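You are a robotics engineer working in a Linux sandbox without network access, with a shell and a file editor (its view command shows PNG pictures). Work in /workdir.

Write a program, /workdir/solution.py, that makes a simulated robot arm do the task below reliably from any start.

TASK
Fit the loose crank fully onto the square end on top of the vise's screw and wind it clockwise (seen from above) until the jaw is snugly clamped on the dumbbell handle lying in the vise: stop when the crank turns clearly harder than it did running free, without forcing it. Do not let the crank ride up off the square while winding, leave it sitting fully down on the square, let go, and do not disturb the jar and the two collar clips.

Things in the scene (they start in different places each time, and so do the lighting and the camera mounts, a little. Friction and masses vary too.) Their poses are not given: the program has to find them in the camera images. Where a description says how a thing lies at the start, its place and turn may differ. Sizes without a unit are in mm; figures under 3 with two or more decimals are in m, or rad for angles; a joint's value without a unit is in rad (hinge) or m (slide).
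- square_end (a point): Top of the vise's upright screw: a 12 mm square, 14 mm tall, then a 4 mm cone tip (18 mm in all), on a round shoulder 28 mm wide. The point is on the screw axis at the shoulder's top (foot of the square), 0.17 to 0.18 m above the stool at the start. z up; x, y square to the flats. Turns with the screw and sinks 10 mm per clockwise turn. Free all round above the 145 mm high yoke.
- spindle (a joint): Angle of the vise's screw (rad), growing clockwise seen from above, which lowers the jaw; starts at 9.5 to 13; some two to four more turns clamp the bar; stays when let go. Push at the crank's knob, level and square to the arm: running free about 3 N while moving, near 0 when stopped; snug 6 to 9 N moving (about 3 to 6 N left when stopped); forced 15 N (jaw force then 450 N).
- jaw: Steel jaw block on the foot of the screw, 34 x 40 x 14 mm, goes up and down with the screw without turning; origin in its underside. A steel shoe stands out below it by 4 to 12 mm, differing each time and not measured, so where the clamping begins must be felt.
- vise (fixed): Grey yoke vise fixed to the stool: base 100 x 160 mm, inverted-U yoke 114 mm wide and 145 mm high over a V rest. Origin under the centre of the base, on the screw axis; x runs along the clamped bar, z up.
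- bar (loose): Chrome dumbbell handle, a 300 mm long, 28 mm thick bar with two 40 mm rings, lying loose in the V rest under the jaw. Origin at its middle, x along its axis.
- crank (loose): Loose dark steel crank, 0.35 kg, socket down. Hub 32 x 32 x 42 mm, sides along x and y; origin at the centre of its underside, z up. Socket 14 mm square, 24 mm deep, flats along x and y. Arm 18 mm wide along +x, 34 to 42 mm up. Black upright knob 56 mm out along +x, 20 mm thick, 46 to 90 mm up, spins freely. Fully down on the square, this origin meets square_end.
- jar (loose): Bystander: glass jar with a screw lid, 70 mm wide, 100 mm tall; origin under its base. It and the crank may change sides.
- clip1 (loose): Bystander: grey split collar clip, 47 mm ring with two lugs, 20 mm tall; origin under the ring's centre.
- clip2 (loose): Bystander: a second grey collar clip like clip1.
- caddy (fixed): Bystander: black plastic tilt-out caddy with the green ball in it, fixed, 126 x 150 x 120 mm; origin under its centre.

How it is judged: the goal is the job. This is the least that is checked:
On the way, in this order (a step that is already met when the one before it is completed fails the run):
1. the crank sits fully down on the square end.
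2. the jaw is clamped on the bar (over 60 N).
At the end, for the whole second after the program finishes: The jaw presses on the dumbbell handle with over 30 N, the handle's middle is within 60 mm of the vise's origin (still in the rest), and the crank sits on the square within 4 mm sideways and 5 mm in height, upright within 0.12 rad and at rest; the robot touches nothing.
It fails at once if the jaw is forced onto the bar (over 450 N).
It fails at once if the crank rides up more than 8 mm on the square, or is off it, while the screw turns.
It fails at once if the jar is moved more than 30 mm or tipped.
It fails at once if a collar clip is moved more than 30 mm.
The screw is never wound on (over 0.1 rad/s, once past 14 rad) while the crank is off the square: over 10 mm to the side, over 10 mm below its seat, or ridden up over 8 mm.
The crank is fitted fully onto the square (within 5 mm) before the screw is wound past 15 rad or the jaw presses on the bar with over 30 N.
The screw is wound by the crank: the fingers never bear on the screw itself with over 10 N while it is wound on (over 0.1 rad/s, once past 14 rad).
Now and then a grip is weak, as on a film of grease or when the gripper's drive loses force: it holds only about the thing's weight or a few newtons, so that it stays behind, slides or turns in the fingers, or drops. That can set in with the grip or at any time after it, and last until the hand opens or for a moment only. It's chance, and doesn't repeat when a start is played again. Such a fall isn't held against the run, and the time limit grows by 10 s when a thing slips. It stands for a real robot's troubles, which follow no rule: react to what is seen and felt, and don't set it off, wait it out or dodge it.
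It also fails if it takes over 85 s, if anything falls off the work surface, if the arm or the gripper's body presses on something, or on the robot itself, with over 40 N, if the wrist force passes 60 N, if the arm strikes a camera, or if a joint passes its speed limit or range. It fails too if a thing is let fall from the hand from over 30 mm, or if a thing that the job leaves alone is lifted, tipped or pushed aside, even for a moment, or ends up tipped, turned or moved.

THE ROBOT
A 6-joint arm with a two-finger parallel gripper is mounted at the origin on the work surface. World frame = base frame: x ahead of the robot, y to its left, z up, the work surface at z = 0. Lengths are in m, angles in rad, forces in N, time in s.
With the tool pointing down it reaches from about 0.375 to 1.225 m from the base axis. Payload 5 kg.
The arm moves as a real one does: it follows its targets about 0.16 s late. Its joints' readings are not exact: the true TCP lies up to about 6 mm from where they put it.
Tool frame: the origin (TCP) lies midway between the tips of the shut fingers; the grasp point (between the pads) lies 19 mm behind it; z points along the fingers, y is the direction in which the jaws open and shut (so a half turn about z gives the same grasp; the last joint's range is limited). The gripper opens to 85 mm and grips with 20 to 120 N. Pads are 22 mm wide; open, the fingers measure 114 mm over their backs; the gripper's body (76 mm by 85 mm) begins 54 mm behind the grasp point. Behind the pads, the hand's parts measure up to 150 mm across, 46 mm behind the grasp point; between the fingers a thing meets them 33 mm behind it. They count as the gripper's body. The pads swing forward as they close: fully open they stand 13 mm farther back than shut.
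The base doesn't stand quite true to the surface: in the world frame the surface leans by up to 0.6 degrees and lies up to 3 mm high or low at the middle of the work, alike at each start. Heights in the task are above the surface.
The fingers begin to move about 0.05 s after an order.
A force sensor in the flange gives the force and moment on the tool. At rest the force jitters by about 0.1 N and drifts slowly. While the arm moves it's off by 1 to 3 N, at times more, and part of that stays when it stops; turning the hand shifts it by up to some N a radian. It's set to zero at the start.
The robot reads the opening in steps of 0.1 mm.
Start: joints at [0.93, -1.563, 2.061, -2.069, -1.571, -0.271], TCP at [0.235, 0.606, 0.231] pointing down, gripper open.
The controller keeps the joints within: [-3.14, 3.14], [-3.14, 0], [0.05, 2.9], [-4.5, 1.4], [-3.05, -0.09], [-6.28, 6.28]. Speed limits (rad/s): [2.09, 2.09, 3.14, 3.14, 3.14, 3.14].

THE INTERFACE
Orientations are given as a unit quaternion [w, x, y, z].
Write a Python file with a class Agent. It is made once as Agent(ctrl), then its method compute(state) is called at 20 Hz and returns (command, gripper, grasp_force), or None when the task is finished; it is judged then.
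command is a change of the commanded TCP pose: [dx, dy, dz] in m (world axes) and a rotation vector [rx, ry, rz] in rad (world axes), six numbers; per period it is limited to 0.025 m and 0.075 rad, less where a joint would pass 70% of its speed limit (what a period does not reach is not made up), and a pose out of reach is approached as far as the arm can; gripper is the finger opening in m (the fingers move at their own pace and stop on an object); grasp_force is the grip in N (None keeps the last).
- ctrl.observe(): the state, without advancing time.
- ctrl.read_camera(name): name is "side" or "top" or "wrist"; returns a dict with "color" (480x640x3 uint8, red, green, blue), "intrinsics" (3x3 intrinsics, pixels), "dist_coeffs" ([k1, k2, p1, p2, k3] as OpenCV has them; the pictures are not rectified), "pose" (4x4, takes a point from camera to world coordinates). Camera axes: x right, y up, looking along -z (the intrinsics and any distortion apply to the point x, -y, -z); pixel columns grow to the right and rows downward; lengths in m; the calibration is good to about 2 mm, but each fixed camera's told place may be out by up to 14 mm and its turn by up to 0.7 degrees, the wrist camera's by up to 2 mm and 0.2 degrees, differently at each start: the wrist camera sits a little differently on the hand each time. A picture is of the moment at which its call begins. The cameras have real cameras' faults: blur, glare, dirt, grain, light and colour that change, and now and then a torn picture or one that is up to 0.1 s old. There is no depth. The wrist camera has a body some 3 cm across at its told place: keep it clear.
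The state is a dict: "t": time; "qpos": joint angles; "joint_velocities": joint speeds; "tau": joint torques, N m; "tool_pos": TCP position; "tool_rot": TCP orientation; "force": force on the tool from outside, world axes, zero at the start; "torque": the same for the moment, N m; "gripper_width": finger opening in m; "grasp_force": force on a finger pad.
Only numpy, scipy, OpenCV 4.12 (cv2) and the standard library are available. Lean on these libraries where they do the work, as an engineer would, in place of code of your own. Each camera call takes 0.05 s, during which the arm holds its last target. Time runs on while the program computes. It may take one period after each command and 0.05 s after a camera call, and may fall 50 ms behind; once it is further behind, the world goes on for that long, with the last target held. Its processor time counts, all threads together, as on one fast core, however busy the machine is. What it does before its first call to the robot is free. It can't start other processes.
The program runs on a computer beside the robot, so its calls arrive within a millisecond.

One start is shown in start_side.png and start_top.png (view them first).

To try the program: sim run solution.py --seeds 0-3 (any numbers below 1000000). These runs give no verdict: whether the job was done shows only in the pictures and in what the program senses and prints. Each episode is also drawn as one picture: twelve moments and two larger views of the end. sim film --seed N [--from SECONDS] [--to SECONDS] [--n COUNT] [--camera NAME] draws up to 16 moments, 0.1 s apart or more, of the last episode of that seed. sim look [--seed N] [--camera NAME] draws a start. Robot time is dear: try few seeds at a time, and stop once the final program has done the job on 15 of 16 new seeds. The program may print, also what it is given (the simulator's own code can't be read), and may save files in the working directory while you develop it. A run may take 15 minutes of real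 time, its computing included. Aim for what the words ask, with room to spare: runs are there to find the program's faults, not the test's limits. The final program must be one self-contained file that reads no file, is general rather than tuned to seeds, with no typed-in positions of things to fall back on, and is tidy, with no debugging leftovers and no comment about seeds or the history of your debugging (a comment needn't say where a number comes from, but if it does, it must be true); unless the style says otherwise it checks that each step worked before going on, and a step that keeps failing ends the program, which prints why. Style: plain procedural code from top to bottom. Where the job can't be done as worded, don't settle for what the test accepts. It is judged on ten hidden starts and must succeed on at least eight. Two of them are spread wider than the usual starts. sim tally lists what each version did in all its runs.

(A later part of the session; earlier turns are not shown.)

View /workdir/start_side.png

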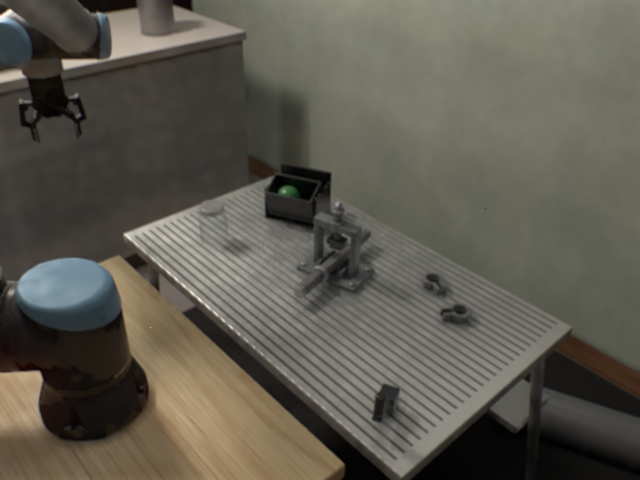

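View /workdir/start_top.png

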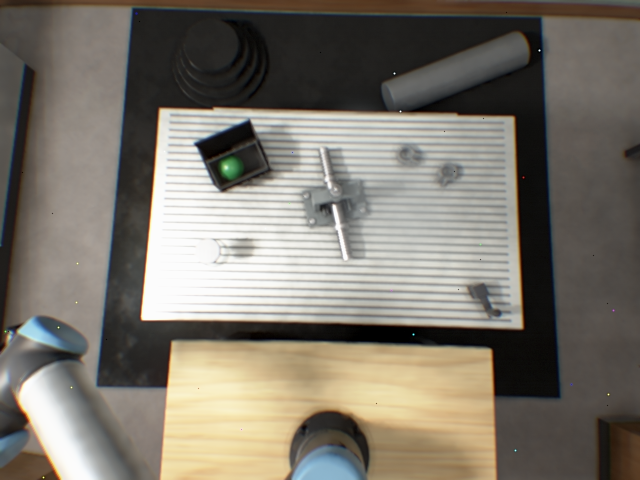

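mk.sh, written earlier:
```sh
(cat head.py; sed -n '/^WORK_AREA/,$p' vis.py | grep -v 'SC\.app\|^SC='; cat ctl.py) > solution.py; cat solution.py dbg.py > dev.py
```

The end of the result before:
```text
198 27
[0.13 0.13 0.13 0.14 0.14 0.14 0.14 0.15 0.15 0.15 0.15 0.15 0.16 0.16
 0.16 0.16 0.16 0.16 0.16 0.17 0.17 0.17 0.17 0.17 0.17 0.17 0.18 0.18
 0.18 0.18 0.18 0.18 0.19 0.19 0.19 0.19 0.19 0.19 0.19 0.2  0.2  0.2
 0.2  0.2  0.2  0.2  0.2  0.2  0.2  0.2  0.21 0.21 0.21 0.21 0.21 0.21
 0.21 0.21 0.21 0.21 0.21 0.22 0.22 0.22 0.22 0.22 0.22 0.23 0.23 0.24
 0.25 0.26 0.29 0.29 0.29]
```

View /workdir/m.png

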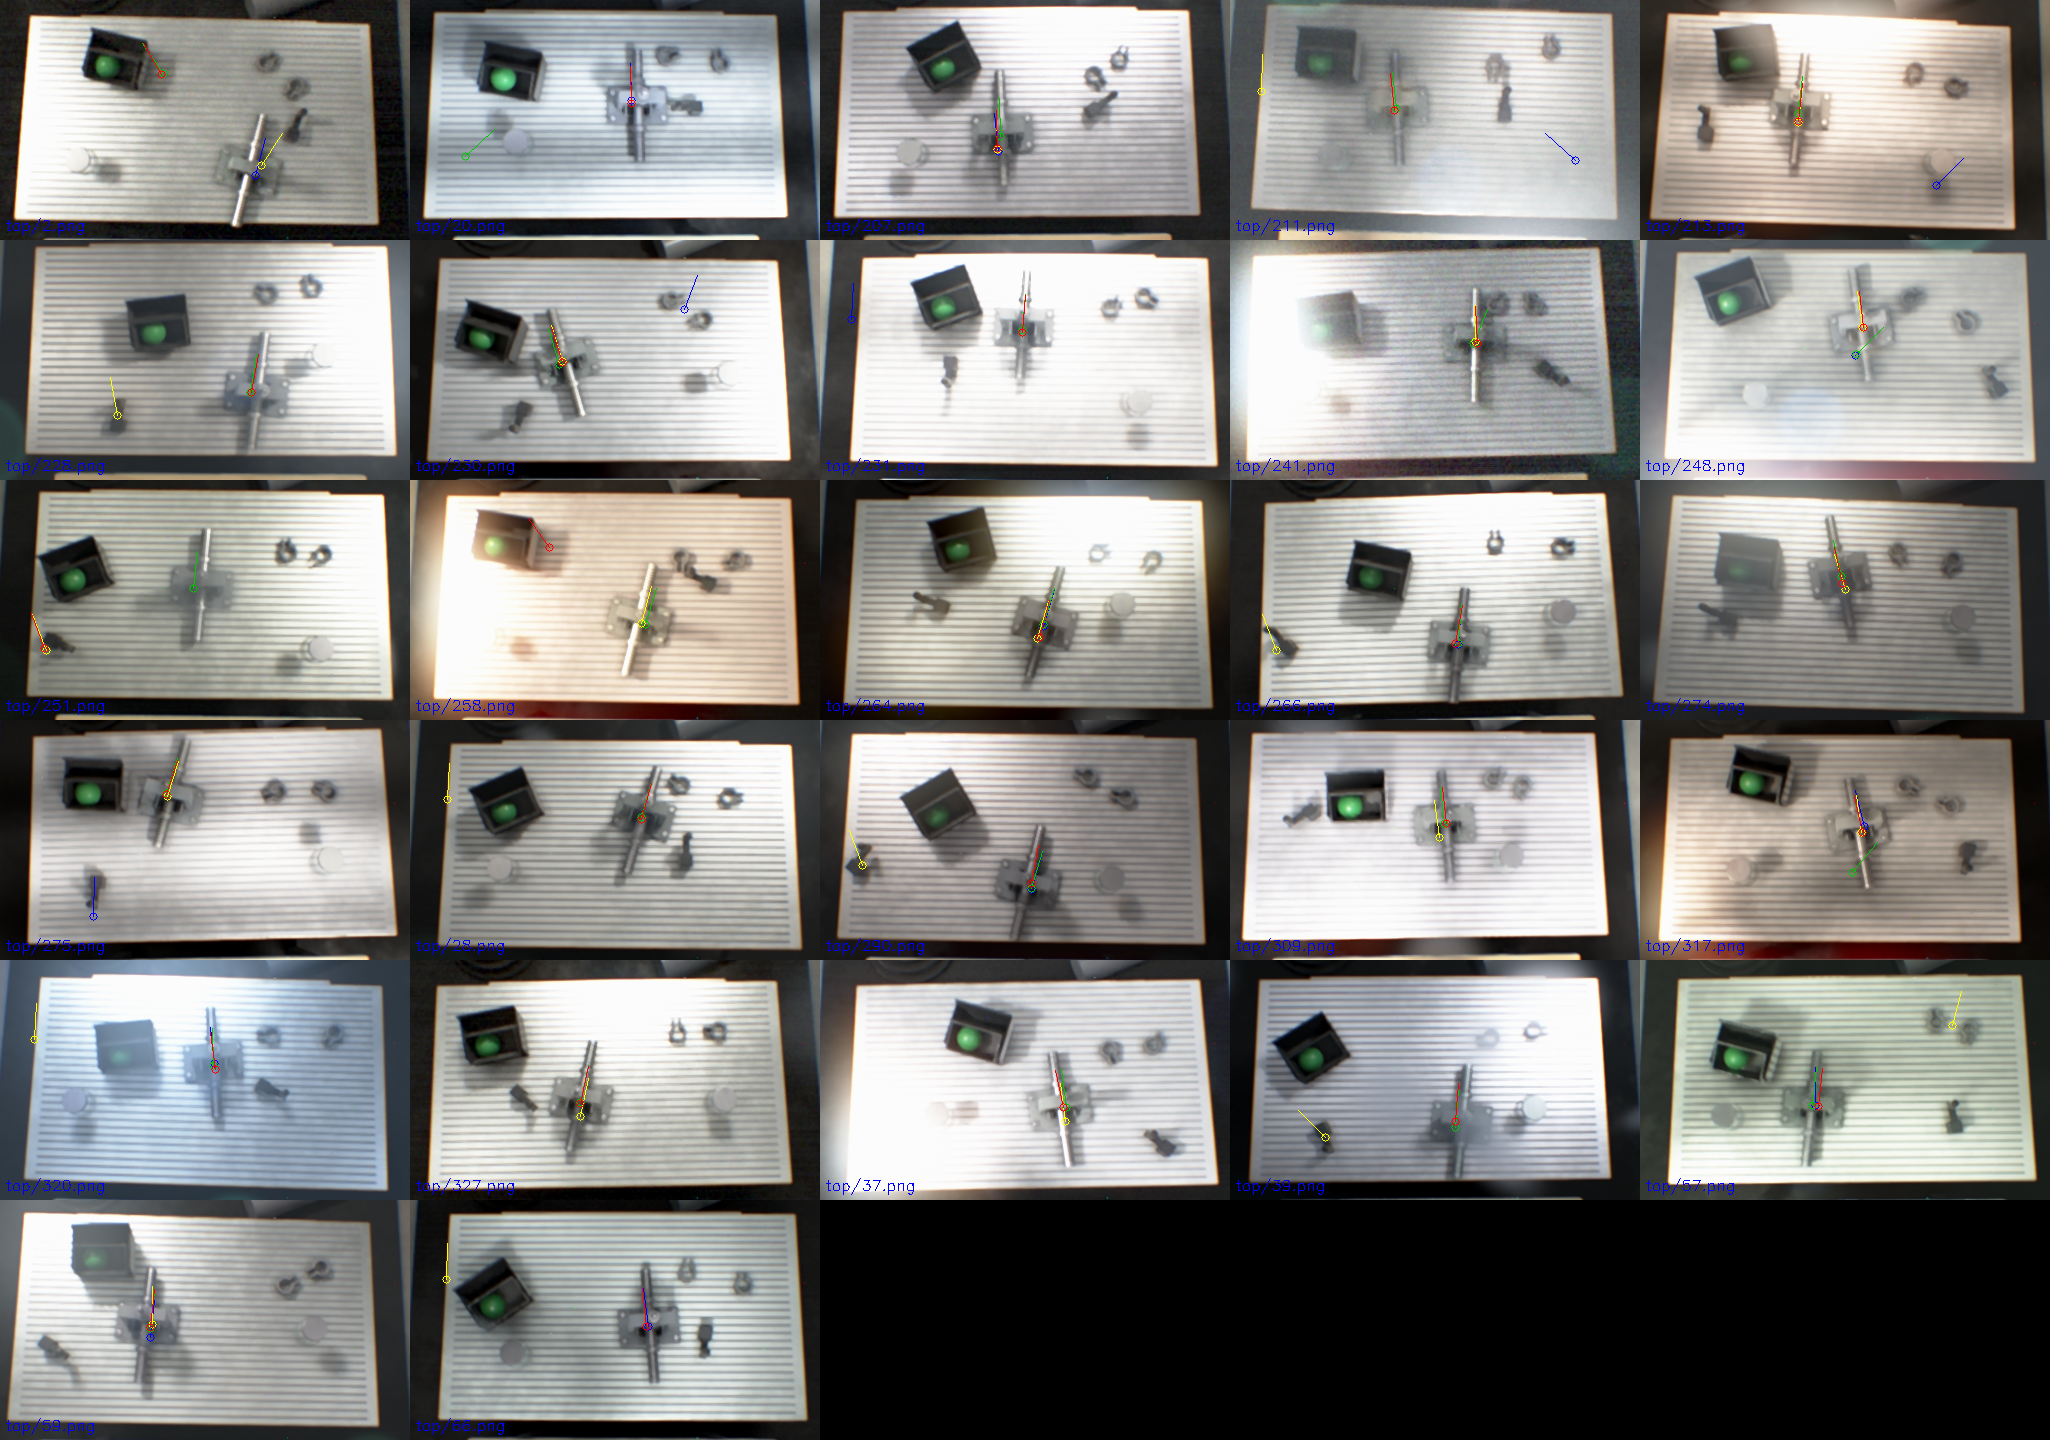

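```bash
cd /workdir && cat -n solution.py
```

```bash
cd /workdir && cat t9.py; cat t10.py; cat mk.sh; cat dbg.py; ls; ls top | wc -l; sim tally | tail -30
```

```text
     1	"""Fit the crank on the vise's square end and wind it until the jaw is snug.
     2	
     3	The top camera gives rough places, which the wrist camera refines by fitting edge models. The hand takes the
     4	crank by its hub, feels it onto the square and winds it with the last joint, taking a new grip when that joint
     5	runs out. Every step is a generator of arm commands; job() at the bottom strings them together.
     6	Lengths are in m, angles in rad, forces in N, moments in N m. A pose is (x, y, z, yaw).
     7	"""
     8	from collections import deque
     9	from types import SimpleNamespace
    10	
    11	import cv2
    12	import numpy as np
    13	from scipy.optimize import minimize
    14	from scipy.spatial.transform import Rotation
    15	
    16	cv2.setNumThreads(1)
    17	
    18	# The arm: link sizes, and the torques that its own weight and the last joint's speed take.
    19	DT, LAG = 0.05, 0.2                     # control period; seconds by which the arm trails its commands
    20	DH_D = (0.181, 0, 0, 0.174, 0.12, 0.29)
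    21	DH_A = (0, -0.613, -0.571, 0, 0, 0)
    22	DH_ALPHA = (np.pi / 2, 0, 0, np.pi / 2, -np.pi / 2, 0)
    23	UPPER_ARM_WEIGHT, FOREARM_WEIGHT, WRIST_WEIGHT = -97.3, -42.45, -4.1
    24	WRIST_DRAG = 0.1
    25	WRIST_LIMIT = 6.22                      # usable range of the last joint, either way
    26	FIT_WRIST = -4.35                       # its angle when fitting starts, leaving room to feel for the square
    27	CAMERA_REACH = 0.083                    # from the tool's axis to the wrist camera
    28	HAND_REACH = 0.07                       # from the tool's axis to the backs of the half-open knuckles
    29	
    30	# Motion.
    31	TURN_SPEED, WIND_SPEED, FEEL_SPEED, CREEP_SPEED = 1.48, 1.2, 0.56, 0.25
    32	GIVE = np.array([4e-5, 4e-5, 2e-5])     # how far the hand yields per newton in one period
    33	WOBBLE = 0.002                          # radius of the circles made while feeling for the square
    34	TRAVEL_HEIGHT = 0.25
    35	
    36	# The crank and the screw.
    37	GRIP_FORCE = 80
    38	GRIP_HEIGHT = 0.012                     # of the TCP above the hub's underside
    39	GRIP_WIDTH = 0.0312                     # opening read with the hub flat between the pads
    40	FULL_OPENING, CLEAR_OPENING, KNOB_OPENING = 0.085, 0.052, 0.04
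    41	KNOB_GRIP = np.array([0.056, 0, 0.06])  # TCP in the crank's frame when the knob is held
    42	SEAT_HEIGHT = 0.175                     # of the square's foot at the start, give or take 5 mm
    43	SINK = 0.010 / (2 * np.pi)              # of the screw per radian
    44	HALF_PLAY = 0.175                       # the crank turns this far on the square from the middle of its play
    45	FREE_TWIST = 0.17                       # 3 N at the knob
    46	SNUG_TWIST, LEAST_SNUG = 0.22, 0.18     # on top of running free: some 7 N and 6 N at the knob in all
    47	SURELY_FREE, MOST_WINDING = 9.5, 29.0   # bounds, with margin, on the two to four turns up to the clamping
    48	
    49	# Vision.
    50	WORK_AREA = (0.30, 0.88, -0.48, 0.48)   # x and y range that is searched
    51	MAP_STEP = 0.004
    52	CADDY_RADIUS = 0.135                    # about the green ball, with room for the top camera's error
    53	
    54	
    55	class Failure(Exception):
    56	    """A step that did not work and cannot be put right."""
    57	
    58	
    59	# ---------------------------------------------------------------- shapes
    60	
    61	def box(x0, x1, half_y, z0, z1):
    62	    return np.array([[x, y, z] for x in (x0, x1) for y in (-half_y, half_y) for z in (z0, z1)])
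    63	
    64	
    65	def cylinder(x, y, radius, z0, z1):
    66	    a = np.linspace(0, 2 * np.pi, 16, endpoint=False)
    67	    return np.vstack([np.c_[x + radius * np.cos(a), y + radius * np.sin(a), np.full(16, z)] for z in (z0, z1)])
    68	
    69	
    70	def rot_z(angle):
    71	    c, s = np.cos(angle), np.sin(angle)
    72	    return np.array([[c, -s, 0], [s, c, 0], [0, 0, 1]])
    73	
    74	
    75	def place(points, pose):
    76	    return points @ rot_z(pose[3]).T + pose[:3]
    77	
    78	
    79	# A model lists convex parts, nearest to the camera first, each with the weight of its outline (0: it only
    80	# hides others). A dark model is matched by its silhouette alone. least is the edge score that counts as a find.
    81	VISE = SimpleNamespace(dark=False, least=0.22, parts=[
    82	    (cylinder(0, 0, 0.019, 0.14, 0.185), 0),                                # screw
    83	    (box(-0.014, 0.014, 0.057, 0.145, 0.145), 1.5),                         # top of the yoke
    84	    (box(-0.015, 0.015, 0.058, 0.01, 0.145), 0),                            # yoke
    85	    (cylinder(0, 0, 0.021, -0.16, 0.16)[:, ::-1] + [0, 0, 0.05], 0),        # bar
    86	    *[(cylinder(x, y, 0.0075, 0.016, 0.016), 1.5) for x in (-0.036, 0.036) for y in (-0.068, 0.068)],  # bolts
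    87	    (box(-0.05, 0.05, 0.08, 0.012, 0.012), 0.7)])                           # base
    88	CRANK = SimpleNamespace(dark=True, least=0.27, parts=[
    89	    (cylinder(0.056, 0, 0.010, 0.046, 0.090), 0.7),                         # knob
    90	    (box(-0.016, 0.016, 0.016, 0, 0.042), 1.3),                             # hub
    91	    (box(0, 0.068, 0.009, 0.034, 0.042), 1)])                               # arm
    92	CRANK_ON_VISE = SimpleNamespace(dark=False, least=0.22, parts=[
    93	    (cylinder(0.056, 0, 0.010, 0.046, 0.088), 0.7),
    94	    (box(0.016, 0.068, 0.009, 0.042, 0.042), 1),
    95	    (box(-0.016, 0.016, 0.016, 0.042, 0.042), 1.3)])
    96	
    97	
    98	# ---------------------------------------------------------------- pictures
    99	
   100	def look(arm, camera="wrist"):
   101	    """Undistorted mean of two pictures with its projection matrix, corrected for the camera's known error."""
   102	    frames = [arm.ctrl.read_camera(camera) for _ in range(2)]
   103	    color = cv2.medianBlur(np.mean([f["color"] for f in frames], axis=0).astype(np.uint8), 3)
   104	    K, pose = np.array(frames[-1]["intrinsics"]), np.array(frames[-1]["pose"])
   105	    if camera == "wrist":
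   106	        pose[:3, 3] -= rot_z(arm.yaw) @ arm.camera_error
   107	    color = cv2.undistort(color, K, np.array(frames[-1]["dist_coeffs"])).astype(np.float32)
   108	    return SimpleNamespace(color=color, grey=cv2.cvtColor(color, cv2.COLOR_RGB2GRAY),
   109	                           P=K @ np.diag([1, -1, -1]) @ np.linalg.inv(pose)[:3])
   110	
   111	
   112	def project(view, points):
   113	    h = points @ view.P[:, :3].T + view.P[:, 3]
   114	    return (h[..., :2] / h[..., 2:]).astype(np.float32)
   115	
   116	
   117	# ---------------------------------------------------------------- rough places
   118	
   119	def plan_view(view):
   120	    """The picture laid out on a level grid: log brightness with the stool's stripes wiped out, and greenness."""
   121	    x0, x1, y0, y1 = WORK_AREA
   122	    x, y = np.mgrid[x0 - 0.16:x1 + 0.16:MAP_STEP, y0 - 0.16:y1 + 0.16:MAP_STEP]
   123	    points = np.dstack([x, y, 0 * x + 0.035])
   124	    color = cv2.remap(view.color, project(view, points), None, cv2.INTER_LINEAR)
   125	    light = np.log(cv2.GaussianBlur(color.mean(2), (0, 0), 0.5) + 20)
   126	    return SimpleNamespace(points=points, light=cv2.morphologyEx(light, cv2.MORPH_CLOSE, np.ones((3, 1))),
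   127	                           green=color[..., 1] - (color[..., 0] + color[..., 2]) / 2,
   128	                           inside=(x > x0 + 0.03) & (x < x1 - 0.04) & (y > y0 + 0.02) & (y < y1 - 0.02))
   129	
   130	
   131	def distance_map(plan, point):
   132	    return np.linalg.norm(plan.points[..., :2] - point[:2], axis=2)
   133	
   134	
   135	def darkness(plan, size):
   136	    """How much darker than their surroundings things up to the given size are."""
   137	    cells = round(size / MAP_STEP) | 1
   138	    return cv2.morphologyEx(plan.light, cv2.MORPH_BLACKHAT, np.ones((cells, cells)))
   139	
   140	
   141	def footprint(rects, yaw, half):
   142	    """Plan view of a union of rectangles (x0, x1, half width), turned by yaw."""
   143	    n = int(half / MAP_STEP)
   144	    x, y = np.mgrid[-n:n + 1, -n:n + 1] * MAP_STEP
   145	    u, v = x * np.cos(yaw) + y * np.sin(yaw), y * np.cos(yaw) - x * np.sin(yaw)
   146	    depth = np.max([np.minimum(np.minimum(u - x0, x1 - u), w - abs(v)) for x0, x1, w in rects], axis=0)
   147	    return np.clip(depth / MAP_STEP + 0.5, 0, 1).astype(np.float32)
   148	
   149	
   150	def best_places(plan, dark, rects, half, yaws, allowed, contrast_power):
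   151	    """The four poses at which a footprint best matches a darkness map."""
   152	    scores = []
   153	    for yaw in yaws:
   154	        shape = footprint(rects, yaw, half)
   155	        contrast = np.maximum(cv2.matchTemplate(dark, shape, cv2.TM_CCOEFF), 0) / shape.sum()
   156	        score = cv2.matchTemplate(dark, shape, cv2.TM_CCOEFF_NORMED) * contrast ** contrast_power
   157	        scores.append(np.pad(score, len(shape) // 2))
   158	    best, turn = (allowed & plan.inside) * np.max(scores, axis=0), np.argmax(scores, axis=0)
   159	    places = []
   160	    for _ in range(4):
   161	        i = np.unravel_index(best.argmax(), best.shape)
   162	        places.append(np.r_[plan.points[i][:2], 0, yaws[turn[i]]])
   163	        best[distance_map(plan, places[-1]) < half] = 0
   164	    return places
   165	
   166	
   167	def ball_place(plan):
   168	    """Where the green ball is, and so the dark caddy that is not to be taken for anything else."""
   169	    spot = plan.inside * (cv2.GaussianBlur(plan.green, (0, 0), 3) - cv2.GaussianBlur(plan.green, (0, 0), 12))
   170	    return plan.points[np.unravel_index(spot.argmax(), spot.shape)]
   171	
   172	
   173	def vise_places(plan, ball):
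   174	    dark = plan.inside * np.minimum(darkness(plan, 0.18), 0.6)
   175	    return best_places(plan, dark, [(-0.05, 0.05, 0.08), (-0.15, 0.15, 0.016)], 0.155,
   176	                       np.linspace(-0.8, 0.8, 17), distance_map(plan, ball) > 0.13, 0.1)
   177	
   178	
   179	def crank_places(plan, ball, vise):
   180	    u, v, _ = np.abs(np.moveaxis((plan.points - vise[:3]) @ rot_z(vise[3]), 2, 0))
   181	    on_vise = (u < 0.075) & (v < 0.09) | (u < 0.19) & (v < 0.05)
   182	    small = darkness(plan, 0.06)
   183	    in_large = darkness(plan, 0.24) - small > 0.7
   184	    dark = cv2.morphologyEx(small, cv2.MORPH_TOPHAT, np.ones((1, 51)))      # drops the stool's long edges
   185	    return best_places(plan, dark, [(-0.017, 0.017, 0.017), (0, 0.066, 0.01)], 0.075, np.arange(-12, 12) * np.pi / 12,
   186	                       (distance_map(plan, ball) > 0.07) & ~on_vise & ~in_large, 0.3)
   187	
   188	
   189	# ---------------------------------------------------------------- edge fitting
   190	
   191	def outline(view, model, pose):
   192	    """Points (in the thing's frame) along the visible outlines, their outward normals in the picture, and
   193	    their weights, with one column for each side of each part."""
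   194	    pixels = [project(view, place(corners, pose)) for corners, _ in model.parts]
   195	    hulls = [cv2.convexHull(p, returnPoints=False)[:, 0] for p in pixels]
   196	    points, normals, weights = [], [], []
   197	    for k, (corners, weight) in enumerate(model.parts):
   198	        covers = [pixels[j][hulls[j]] for j in range(len(hulls) if model.dark else k) if j != k]
   199	        for a, b in zip(hulls[k], np.roll(hulls[k], -1)):
   200	            edge = pixels[k][b] - pixels[k][a]
   201	            length = np.hypot(*edge)
   202	            if not weight or length < 0.5:
   203	                continue
   204	            count = int(length / 5) + 1
   205	            row = np.zeros(4 * len(hulls), np.float32)
   206	            row[4 * k + round(np.arctan2(*edge) / (np.pi / 2)) % 4] = weight * length / count
   207	            for s in (np.arange(count) + 0.5) / count:
   208	                pixel = (pixels[k][a] + s * edge).tolist()
   209	                if all(cv2.pointPolygonTest(c, pixel, True) < -1.5 for c in covers):
   210	                    points.append(corners[a] + s * (corners[b] - corners[a]))
   211	                    normals.append([edge[1] / length, -edge[0] / length])
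   212	                    weights.append(row)
   213	    weights = np.array(weights)
   214	    return np.array(points), np.array(normals, np.float32), weights[:, weights.any(0)]
   215	
   216	
   217	def without_stripes(view, near):
   218	    """The picture with the stool's thin dark stripes, which run along y, closed over."""
   219	    ends = project(view, np.array([[near[0] - 0.005, near[1], 0], [near[0] + 0.005, near[1], 0]]))
   220	    half = np.round((ends[1] - ends[0]) / 2).astype(int)
   221	    n = np.abs(half).max()
   222	    kernel = cv2.line(np.zeros((2 * n + 1, 2 * n + 1), np.uint8), n - half, n + half, 1)
   223	    return cv2.morphologyEx(cv2.GaussianBlur(view.grey, (0, 0), 0.8), cv2.MORPH_CLOSE, kernel)
   224	
   225	
   226	def gradient(grey, sigma):
   227	    """Brightness gradient as a share of the local brightness."""
   228	    smooth = cv2.GaussianBlur(grey, (0, 0), sigma)
   229	    scale = sigma / 8 / (cv2.blur(grey, (25, 25)) + 20)
   230	    return np.dstack([cv2.Sobel(smooth, cv2.CV_32F, 1, 0) * scale, cv2.Sobel(smooth, cv2.CV_32F, 0, 1) * scale])
   231	
   232	
   233	def edge_score(grad, model, pixels, normals, weights):
   234	    """How well each row of outline pixels lies on edges of the right direction, from 0 to 1.
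   235	
   236	    The square root favours poses at which every side finds an edge over those with a few strong ones.
   237	    """
   238	    g = cv2.remap(grad, pixels, None, cv2.INTER_LINEAR)
   239	    across = g[..., 0] * normals[:, 0] + g[..., 1] * normals[:, 1]
   240	    along = g[..., 0] * normals[:, 1] - g[..., 1] * normals[:, 0]
   241	    strength = np.maximum((across if model.dark else abs(across)) - abs(along), 0)
   242	    support = strength / (strength + 0.03) @ weights
   243	    return (np.sqrt(support * weights.sum(0)).sum(-1) / weights.sum()) ** 2
   244	
   245	
   246	def search(views, grads, model, guess, reach, spread):
   247	    """The four best poses on a grid within reach of the guess's place and within spread of its yaw."""
   248	    steps = np.arange(-reach, reach + 1e-6, 0.002)
   249	    shifts = np.array([[dx, dy, 0] for dx in steps for dy in steps])
   250	    found = []
   251	    for turn in np.arange(-spread, spread + 1e-6, 0.14 if model is CRANK else 0.06):
   252	        pose, scores = guess + [0, 0, 0, turn], 0
   253	        for view, grad in zip(views, grads):
   254	            points, normals, weights = (a[::2] for a in outline(view, model, pose))
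   255	            h = (place(points, pose) @ view.P[:, :3].T + view.P[:, 3]).astype(np.float32)
   256	            h = h + (shifts @ view.P[:, :3].T).astype(np.float32)[:, None]
   257	            scores = scores + edge_score(grad, model, h[..., :2] / h[..., 2:], normals, weights)
< truncated lines 258-550 >
...body = place(np.outer([-0.016, 0.02, 0.06], [1, 0, 0]), crank)
   551	    best, most = np.zeros(3), -1.0
   552	    for distance in np.arange(0.02, 0.13, 0.02):
   553	        for angle in np.arange(24) * np.pi / 12:
   554	            shift = rot_z(angle) @ [distance, 0, 0]
   555	            x, y, _ = crank[:3] + shift
   556	            swept = np.vstack([body + share * shift for share in (0.25, 0.5, 0.75, 1)])
   557	            fits = (x0 + 0.08 < x < x1 - 0.08 and y0 + 0.06 < y < y1 - 0.06 and shift @ (crank[:3] - ball) > 0
   558	                    and from_vise(swept, vise, 0.05, 0.08) > min(0.035, from_vise(body, vise, 0.05, 0.08)))
   559	            room = hand_room(crank[:3] + shift, crank[3], ball, vise)
   560	            if fits and room > most:
   561	                best, most = shift, room
   562	        if most > 0.02:
   563	            break
   564	    return best
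   565	
   566	
   567	def shift_by_knob(arm, crank, shift, ball, vise):
   568	    """Move a hemmed-in crank along just above the stool by its knob, which the hand can take from higher up."""
   569	    knob = place(KNOB_GRIP, crank)
   570	    yaw = max(arm.yaw + np.linspace(-np.pi, np.pi, 33),
   571	              key=lambda y: hand_room(knob, y, ball, vise) - 0.005 * abs(y - arm.yaw) - yaw_barred(knob, y, vise))
   572	    arm.opening = KNOB_OPENING
   573	    yield from glide(arm, over(knob, 0.17), yaw)
   574	    yield from move(arm, knob, yaw, 0.25)
   575	    arm.opening = 0
   576	    yield from wait(arm, 0.35)
   577	    # The long ramp keeps the crank from swinging about its freely spinning knob.
   578	    for pos, ramp in ((knob + [0, 0, 0.008], 0.3), (knob + shift + [0, 0, 0.008], 0.9)):
   579	        if arm.state["grasp_force"] > 0.75 * GRIP_FORCE:
   580	            yield from glide(arm, pos, yaw, 0.08, ramp)
   581	    yield from set_down(arm, knob[2], KNOB_OPENING)
   582	    yield from glide(arm, over(arm.pos, TRAVEL_HEIGHT), yaw)
   583	    arm.opening = FULL_OPENING
   584	    return crank + np.r_[(arm.pos - knob)[:2], 0, 0]
   585	
   586	
   587	def pick_up(arm, crank, yaw):
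   588	    """Grasp the crank and lift it just off the stool. True if the grip is good and its weight is felt."""
   589	    for _ in range(2):
   590	        if not (yield from grasp(arm, crank, yaw)):
   591	            return False
   592	        rest = arm.pos
   593	        if (yield from while_held(arm, move(arm, rest + [0, 0, 0.008], yaw))):
   594	            weight = -(yield from mean_force(arm))[2]
   595	            if weight > 2.0 and arm.held:
   596	                return True
   597	        print("The crank did not come up properly.")
   598	        yield from set_down(arm, rest[2])
   599	    return False
   600	
   601	
   602	def carry(arm, vise):
   603	    """Bring the crank just above the square. True if the grip held."""
   604	    yaw = wrist_angle(vise, 0) - FIT_WRIST
   605	    height = vise[2] + SEAT_HEIGHT + GRIP_HEIGHT
   606	    for leg in (glide(arm, over(arm.pos, height + 0.05), arm.yaw, 0.3),
   607	                glide(arm, over(vise, height + 0.05), yaw),
   608	                move(arm, over(vise, height + 0.028), yaw)):
   609	        if not (yield from while_held(arm, leg)):
   610	            return False
   611	    return True
   612	
   613	
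   614	def put_back(arm, crank, yaw):
   615	    """Stand the crank, if it is still in the hand, where it was picked up; then rise with the hand open."""
   616	    rest = crank[2] + GRIP_HEIGHT
   617	    if not empty(arm) and np.linalg.norm((arm.pos - crank[:3])[:2]) > 0.01:
   618	        yield from glide(arm, over(arm.pos, TRAVEL_HEIGHT), arm.yaw)
   619	        yield from glide(arm, over(crank, TRAVEL_HEIGHT), yaw)
   620	    if not empty(arm) and arm.pos[2] > rest + 0.035:
   621	        yield from glide(arm, over(crank, rest + 0.035), arm.yaw, 0.3)
   622	    yield from set_down(arm, rest)
   623	    yield from glide(arm, over(arm.pos, TRAVEL_HEIGHT), arm.yaw, 0.3)
   624	    arm.opening = FULL_OPENING
   625	
   626	
   627	def press_home(arm, floor):
   628	    """Press down, turning out of any bind, until the hand sinks no farther or reaches the floor."""
   629	    heights = deque(maxlen=8)
   630	    for _ in range(120):
   631	        unbind = 0.15 * (arm.twist - np.clip(arm.twist, -0.04, 0.04))
   632	        yield comply(arm, 10, unbind, (0, 0, -0.0002 * (arm.force[2] < 4)))
   633	        heights.append(arm.pos[2])
   634	        if arm.pos[2] < floor or len(heights) == heights.maxlen and np.ptp(heights) < 0.0004 and arm.force[2] > 8:
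   635	            return
   636	
   637	
   638	def fit(arm, vise):
   639	    """Lower the held crank onto the square and turn it anticlockwise until it drops on and the screw resists.
   640	
   641	    Returns the height of the hub's underside, or None if it is not fully on the square.
   642	    """
   643	    seat = vise[2] + SEAT_HEIGHT + GRIP_HEIGHT
   644	    floor = seat - 0.022
   645	    yield from zero_force(arm)
   646	    while arm.force[2] < 3:
   647	        if arm.pos[2] < seat - 0.012 or empty(arm):
   648	            return None
   649	        yield comply(arm, 8, feed=(0, 0, -0.0003))
   650	    for _ in range(5):
   651	        yield comply(arm, 8)
   652	    touch = level = arm.state["tool_pos"][2]
   653	    # The cone centres the socket less closely than the square needs, so the hand also circles a little.
   654	    k = np.arange(1, 101)
   655	    radius = WOBBLE * np.minimum(k / 5, 1)
   656	    circle = np.c_[radius * np.cos(k * np.pi / 5), radius * np.sin(k * np.pi / 5), 0 * k]
   657	    wobble = list(np.diff(circle, axis=0, prepend=0)) if level > seat + 0.005 else []
   658	    while arm.twist > -0.55 * FREE_TWIST:
   659	        if wrist_angle(arm.pos, arm.yaw) < -WRIST_LIMIT or empty(arm):
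   660	            return None
   661	        yield comply(arm, 8 * (arm.pos[2] > floor), FEEL_SPEED * DT, wobble.pop(0) if wobble else (0, 0, 0))
   662	        if arm.state["tool_pos"][2] < level - 0.0015:
   663	            yield from press_home(arm, floor)
   664	            level, wobble = arm.state["tool_pos"][2], []
   665	    for _ in range(7):
   666	        yield comply(arm, 8, -(HALF_PLAY + LAG * FEEL_SPEED) / 7)
   667	    yield from press_home(arm, floor)
   668	    level = arm.state["tool_pos"][2]
   669	    if not arm.held or level < seat - 0.009:
   670	        # The hand has slid down the hub, so its height says nothing; a new grip will press the crank home.
   671	        arm.held = False
   672	        return vise[2] + SEAT_HEIGHT
   673	    full_drop = touch < seat + 0.009 or touch - level > 0.011
   674	    return level - GRIP_HEIGHT if full_drop and level < seat + 0.007 else None
   675	
   676	
   677	def mount_crank(arm, places, ball, vise):
   678	    """Get the crank fully onto the square. Returns its pose there."""
   679	    for _ in range(5):
   680	        crank = yield from find_crank(arm, places, ball, vise)
   681	        if hand_room(crank, crank[3], ball, vise) < 0:
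   682	            shift = free_shift(crank, ball, vise)
   683	            if not shift.any():
   684	                raise Failure("there is no room to get at the crank")
   685	            places = [(yield from shift_by_knob(arm, crank, shift, ball, vise))]
   686	            continue
   687	        pickup_yaw = grasp_yaw(arm, crank, vise)
   688	        in_hand = np.pi * round((crank[3] - pickup_yaw) / np.pi)
   689	        if (yield from pick_up(arm, crank, pickup_yaw)) and (yield from carry(arm, vise)):
   690	            start, yaw = arm.pos, arm.yaw
   691	            for _ in range(2):
   692	                height = yield from fit(arm, vise)
   693	                if height is not None:
   694	                    return np.r_[arm.pos[:2], height, arm.yaw + in_hand]
   695	                yield from glide(arm, over(arm.pos, start[2]), arm.yaw, 0.05)
   696	                if not arm.held:
   697	                    break
   698	                yield from move(arm, start, yaw - 0.8)
   699	        print("The crank slipped or would not go on: picking it up again.")
   700	        yield from put_back(arm, crank, pickup_yaw)
   701	        places = [crank]
   702	    raise Failure("the crank could not be fitted onto the square")
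   703	
   704	
   705	# ---------------------------------------------------------------- winding
   706	
   707	def seated(screw, yaw):
   708	    """The crank's pose on the square; the screw's axis is the middle of the yielding hand's path."""
   709	    return np.r_[np.mean(screw.path, axis=0), screw.height, yaw]
   710	
   711	
   712	def stroke(arm, screw):
   713	    """Turn the held crank clockwise until it is "snug", the last joint is at its "limit", or the grip "slips"."""
   714	    speed, start_yaw, start_z = 0.0, arm.yaw, arm.state["tool_pos"][2]
   715	    while True:
   716	        room = WRIST_LIMIT - wrist_angle(arm.pos, arm.yaw)
   717	        free = np.median(screw.twists[20:]) if len(screw.twists) > 40 else FREE_TWIST
   718	        extra = arm.twist - free
   719	        off_thread = arm.state["tool_pos"][2] - (start_z - SINK * (start_yaw - arm.yaw))
   720	        if not arm.held or abs(off_thread) > 0.004:
   721	            outcome = "slips"
   722	            break
   723	        if extra > SNUG_TWIST or room < 0.002:
   724	            outcome = "snug" if extra > SNUG_TWIST else "limit"
   725	            break
   726	        if screw.wound > MOST_WINDING:
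   727	            raise Failure("the crank still runs free after more than four turns")
   728	        if extra > 0.06:
   729	            screw.creep = 0.15
   730	            if speed > CREEP_SPEED:
   731	                # The target runs ahead of the arm: take some of that lead back before creeping on.
   732	                for turn in (0.05 * speed, 0.01 * speed, 0, 0):
   733	                    yield comply(arm, 6, turn)
   734	                speed = 0.0
   735	                continue
   736	        wanted = CREEP_SPEED if screw.creep > 0 else TURN_SPEED if screw.wound < SURELY_FREE else WIND_SPEED
   737	        speed = min(np.clip(wanted, speed - 0.1, speed + 0.15), np.sqrt(6 * room))
   738	        turn = min(speed * DT, room)
   739	        yield comply(arm, 6, -turn, (0, 0, -SINK * turn))
   740	        screw.wound += turn
   741	        if arm.twist > free / 2:
   742	            screw.creep -= turn
   743	            screw.twists.append(arm.twist)
   744	            screw.path.append(arm.pos[:2])
   745	    screw.height -= SINK * max(start_yaw - arm.yaw - HALF_PLAY, 0)
   746	    for _ in range(5):
   747	        yield comply(arm, 6)
   748	    screw.free, screw.last = free, arm.twist
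   749	    if screw.last - free > LEAST_SNUG and outcome == "limit":
   750	        outcome = "snug"
   751	    elif screw.last - free > 0.06:
   752	        screw.creep = 0.15
   753	    # Ease back to the middle of the play, or the crank would spring round when let go.
   754	    for k in range(12):
   755	        yield comply(arm, 4, HALF_PLAY / 7 * (k < 7))
   756	    return outcome
   757	
   758	
   759	def regrasp(arm, screw, crank_yaw):
   760	    """Let go, turn the hand back as far as the winding may still need, and take the hub again.
   761	
   762	    Returns the crank's yaw in the hand.
   763	    """
   764	    for _ in range(3):
   765	        yield from release(arm)
   766	        needed = 1.0 if screw.creep > 0 else min(MOST_WINDING - 3 - screw.wound, 9.0)
   767	        yaws = crank_yaw + np.pi * np.arange(-12, 13)
   768	        yaws = yaws[abs(wrist_angle(arm.pos, yaws)) < WRIST_LIMIT - 0.65]
   769	        yaw = next((y for y in yaws if y > arm.yaw - 1 and WRIST_LIMIT - wrist_angle(arm.pos, y) > needed), yaws[-1])
   770	        crank = seated(screw, crank_yaw)
   771	        yield from move(arm, over(crank, crank[2] + 0.12), yaw)
   772	        score, seen = locate([look(arm)], CRANK_ON_VISE, crank, 0.004, 0.6)
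   773	        if score > CRANK_ON_VISE.least:
   774	            yaw, crank_yaw = yaw + seen[3] - crank_yaw, seen[3]
   775	        if (yield from grasp(arm, crank, yaw)):
   776	            yield from while_held(arm, press_home(arm, arm.pos[2] - 0.008))
   777	            return crank_yaw - yaw
   778	    raise Failure("the crank could not be gripped again on the square")
   779	
   780	
   781	def job(arm):
   782	    plan = plan_view(look(arm, "top"))
   783	    ball = ball_place(plan)
   784	    vise = yield from find_vise(arm, vise_places(plan, ball))
   785	    crank = yield from mount_crank(arm, crank_places(plan, ball, vise), ball, vise)
   786	
   787	    screw = SimpleNamespace(wound=0.0, creep=0.0, height=crank[2], twists=[], path=[crank[:2]])
   788	    in_hand = crank[3] - arm.yaw if arm.held else (yield from regrasp(arm, screw, crank[3]))
   789	    for _ in range(8):
   790	        outcome = yield from stroke(arm, screw)
   791	        if outcome == "snug":
   792	            break
   793	        if outcome == "slips":
   794	            print("The grip gave way while winding.")
   795	        if outcome == "slips" and (yield from grasp(arm, seated(screw, 0), arm.yaw)):
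   796	            yield from while_held(arm, press_home(arm, arm.pos[2] - 0.008))
   797	        else:
   798	            in_hand = yield from regrasp(arm, screw, arm.yaw + in_hand)
   799	    else:
   800	        raise Failure("the grip kept slipping while winding")
   801	    yield from release(arm)
   802	    if screw.wound < SURELY_FREE:
   803	        raise Failure("the crank turned hard long before the jaw could have reached the bar")
   804	
   805	    crank = seated(screw, arm.yaw + in_hand)
   806	    yield from move(arm, over(crank, crank[2] + 0.12), arm.yaw)
   807	    if locate([look(arm)], CRANK_ON_VISE, crank, 0.004, 0.6)[0] < CRANK_ON_VISE.least:
   808	        raise Failure("the jaw is snug, but the crank could not be made out on the square")
   809	    turns = screw.wound / (2 * np.pi)
   810	    print(f"Clamped after {turns:.1f} turns: {screw.last:.2f} N m against {screw.free:.2f} running free.")
   811	
   812	
   813	class Agent:
   814	    def __init__(self, ctrl):
   815	        state = ctrl.observe()
   816	        self.arm = SimpleNamespace(
   817	            ctrl=ctrl, state=state, pos=state["tool_pos"].copy(), yaw=state["qpos"][0] - state["qpos"][5],
   818	            opening=FULL_OPENING, held=False, camera_error=np.zeros(3), tare=np.zeros(3), force=np.zeros(3),
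   819	            twist=0.0, twist_offset=0.0, twists=deque(maxlen=2), speeds=deque(maxlen=4),
   820	            turns=deque([0], maxlen=10))
   821	        self.commands = job(self.arm)
   822	
   823	    def compute(self, state):
   824	        sense(self.arm, state)
   825	        try:
   826	            return next(self.commands, None)
   827	        except Failure as failure:
   828	            print(f"Stopped: {failure}.")
   829	            return None
```

```text
from solution import *;from plot import grid;import pickle,glob
from multiprocessing import Pool
f0=pickle.load(open('d/start_0.pkl','rb'))['top']
def view(fs,cam='top'):
    it=iter(fs*2);return look(SimpleNamespace(ctrl=SimpleNamespace(read_camera=lambda n:next(it)),yaw=0,camera_error=np.zeros(3)),cam)
R=[(-0.05, 0.05, 0.08), (-0.15, 0.15, 0.016)]
def cands(plan,ball):
    d=distance_map(plan,ball);keep=plan.inside*np.clip((d-.09)/.04,0,1).astype(np.float32)
    dark=darkness(plan,.18);gy=np.abs(cv2.Sobel(plan.light,cv2.CV_32F,0+1,0));gy=cv2.GaussianBlur(np.minimum(gy,.5),(0,0),1.2)
    maps=[plan.inside*np.minimum(dark,.6),keep*np.minimum(dark,.4),keep*gy,keep*(gy+.5*np.minimum(dark,.4))]
    return [best_places(plan,m.astype(np.float32),R,.155,np.linspace(-.8,.8,17),d>.13,p) for m,p in zip(maps,(.1,.3,.3,.3))]
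def run(fn):
    im=cv2.imread(fn);v=view([dict(f0,color=im[...,::-1].copy())]);pl=plan_view(v);b=ball_place(pl);C=[c[0] for c in cands(pl,b)]
    im=v.color[...,::-1].astype(np.uint8).copy()
    for p,c in zip(C,[(255,0,0),(0,200,0),(0,255,255),(0,0,255)]):
        q=project(v,place(np.array([[0,0,.035],[.1,0,.035]]),p)).astype(int);cv2.circle(im,q[0],4,c,1);cv2.line(im,q[0],q[1],c,1)
    im=im[95:335,125:535].copy();cv2.putText(im,fn,(5,230),0,.5,(255,0,0))
    return np.array(C),im
if __name__=='__main__':
    fs=sorted(glob.glob('top/*.png'));Rr=Pool(4).map(run,fs)
    bad=[im for C,im in Rr if np.ptp(C[:,:2],axis=0).max()>.035 or np.ptp(C[:,3])>.35];print(len(fs),len(bad));grid(bad[:30],5)
from t9 import *
def one(k):
    L,F=pickle.load(open(f'd/r{k}.pkl','rb'));o=[]
    for i,f in enumerate(F):
        st=f[3]
        if i>=3 and st['gripper_width']>.08 and .23<st['tool_pos'][2]<.26:
            y=st['qpos'][0]-st['qpos'][5];o.append(float(locate([view(f[2])],VISE,np.r_[(st['tool_pos']+rot_z(y)@[.03,0,0])[:2],0,y+np.pi/2],.07,.36)[0]))
    return o
print(np.sort(sum(Pool(4).map(one,range(5,45)),[])).round(2))
cat solution.py dbg.py > dev.py

import pickle as _pk, os as _os, zlib as _z
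np.set_printoptions(precision=4,suppress=True,linewidth=150)
_A=Agent;_look=look;_LOG=[];_FR=[]
def look(arm,camera='wrist'):
    c=arm.ctrl;fs=[]
    def rc(n): fs.append(c.read_camera(n));return fs[-1]
    arm.ctrl=SimpleNamespace(read_camera=rc);v=_look(arm,camera);arm.ctrl=c;_FR.append((arm.state['t'],camera,fs,arm.state,''));return v
_loc=locate
def locate(vs,m,*a):
    r=_loc(vs,m,*a)
    if m is CRANK_ON_VISE: print('onvise %.2f'%r[0],r[1]-a[0])
    return r
class Agent(_A):
    def compute(s,st):
        r=_A.compute(s,st);a=s.arm;g=s.commands;n=[]
        while g is not None and hasattr(g,'gi_code'): n.append(g.gi_code.co_name);g=g.gi_yieldfrom
        _LOG.append(dict(st,W=a.force,tw=a.twist,p=a.pos,y=a.yaw,tag='/'.join(n[1:]),op=a.opening))
        if r is None or 84<st['t']<84.06:
            k=0
            while 1:
                try: f=open('d/r%d.pkl'%k,'xb');break
                except FileExistsError:k+=1
            _pk.dump((_LOG,_FR),f);f.close();print('log',k)
        return r
base.py
c.py
c2.py
col.py
ctl.py
d
dbg.py
dev.py
draw.py
dyn.py
ex1.py
ex2.py
ex2b.py
fx.py
geo.py
head.py
inj1.py
inj2.py
m.png
m1.png
mk.sh
o.txt
o_1
o_2
p.png
p1.png
pics
plot.py
probe.py
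px.py
show.py
solution.py
start_side.png
start_top.png
t10.py
t3.py
t4.py
t5.py
t6.py
t7.py
t8.py
t9.py
tl.py
top
ttop.py
tw.py
vis.py
198
versions 1-4: 4 runs
version 5, dev.py: 6 runs, on seeds 1-6; peak wrist force 60 N, highest fall 37 mm, largest shift of a thing to be left alone 0 mm
version 6, c.py: 13 runs, on seeds 2,11-13,18-19,29,32,39,45,47,59,68; peak wrist force 2 N, highest fall 0 mm, largest shift of a thing to be left alone 0 mm
version 7, dev.py: 6 runs, on seeds 2,4-5,19,45,68; peak wrist force 89 N, highest fall 0 mm, largest shift of a thing to be left alone 0 mm
version 8, dev.py: 4 runs, on seeds 19,21,25,68; peak wrist force 17 N, highest fall 0 mm, largest shift of a thing to be left alone 0 mm
version 9, dev.py: 4 runs, on seeds 21,29,68,100; peak wrist force 14 N, highest fall 0 mm, largest shift of a thing to be left alone 0 mm
version 10, dev.py: 4 runs, on seeds 21,29,101-102; peak wrist force 17 N, highest fall 0 mm, largest shift of a thing to be left alone 0 mm
version 11, c.py: 2 runs, on seeds 1,101; peak wrist force 15 N, highest fall 0 mm, largest shift of a thing to be left alone 0 mm
version 12, dev.py: 8 runs, on seeds 103-110; peak wrist force 44 N, highest fall 0 mm, largest shift of a thing to be left alone 0 mm
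version 13, c.py: 1 runs, on seeds 104; peak wrist force 18 N, highest fall 0 mm, largest shift of a thing to be left alone 0 mm
version 14, c2.py: 1 runs, on seeds 108; peak wrist force 15 N, highest fall 0 mm, largest shift of a thing to be left alone 0 mm
version 15, solution.py as it stands: 16 runs, on seeds 200-215; peak wrist force 20 N, highest fall 0 mm, largest shift of a thing to be left alone 0 mm
version 16, c.py: 7 runs, on seeds 200,205,207-208,211-213; peak wrist force 2 N, highest fall 0 mm, largest shift of a thing to be left alone 0 mm
```

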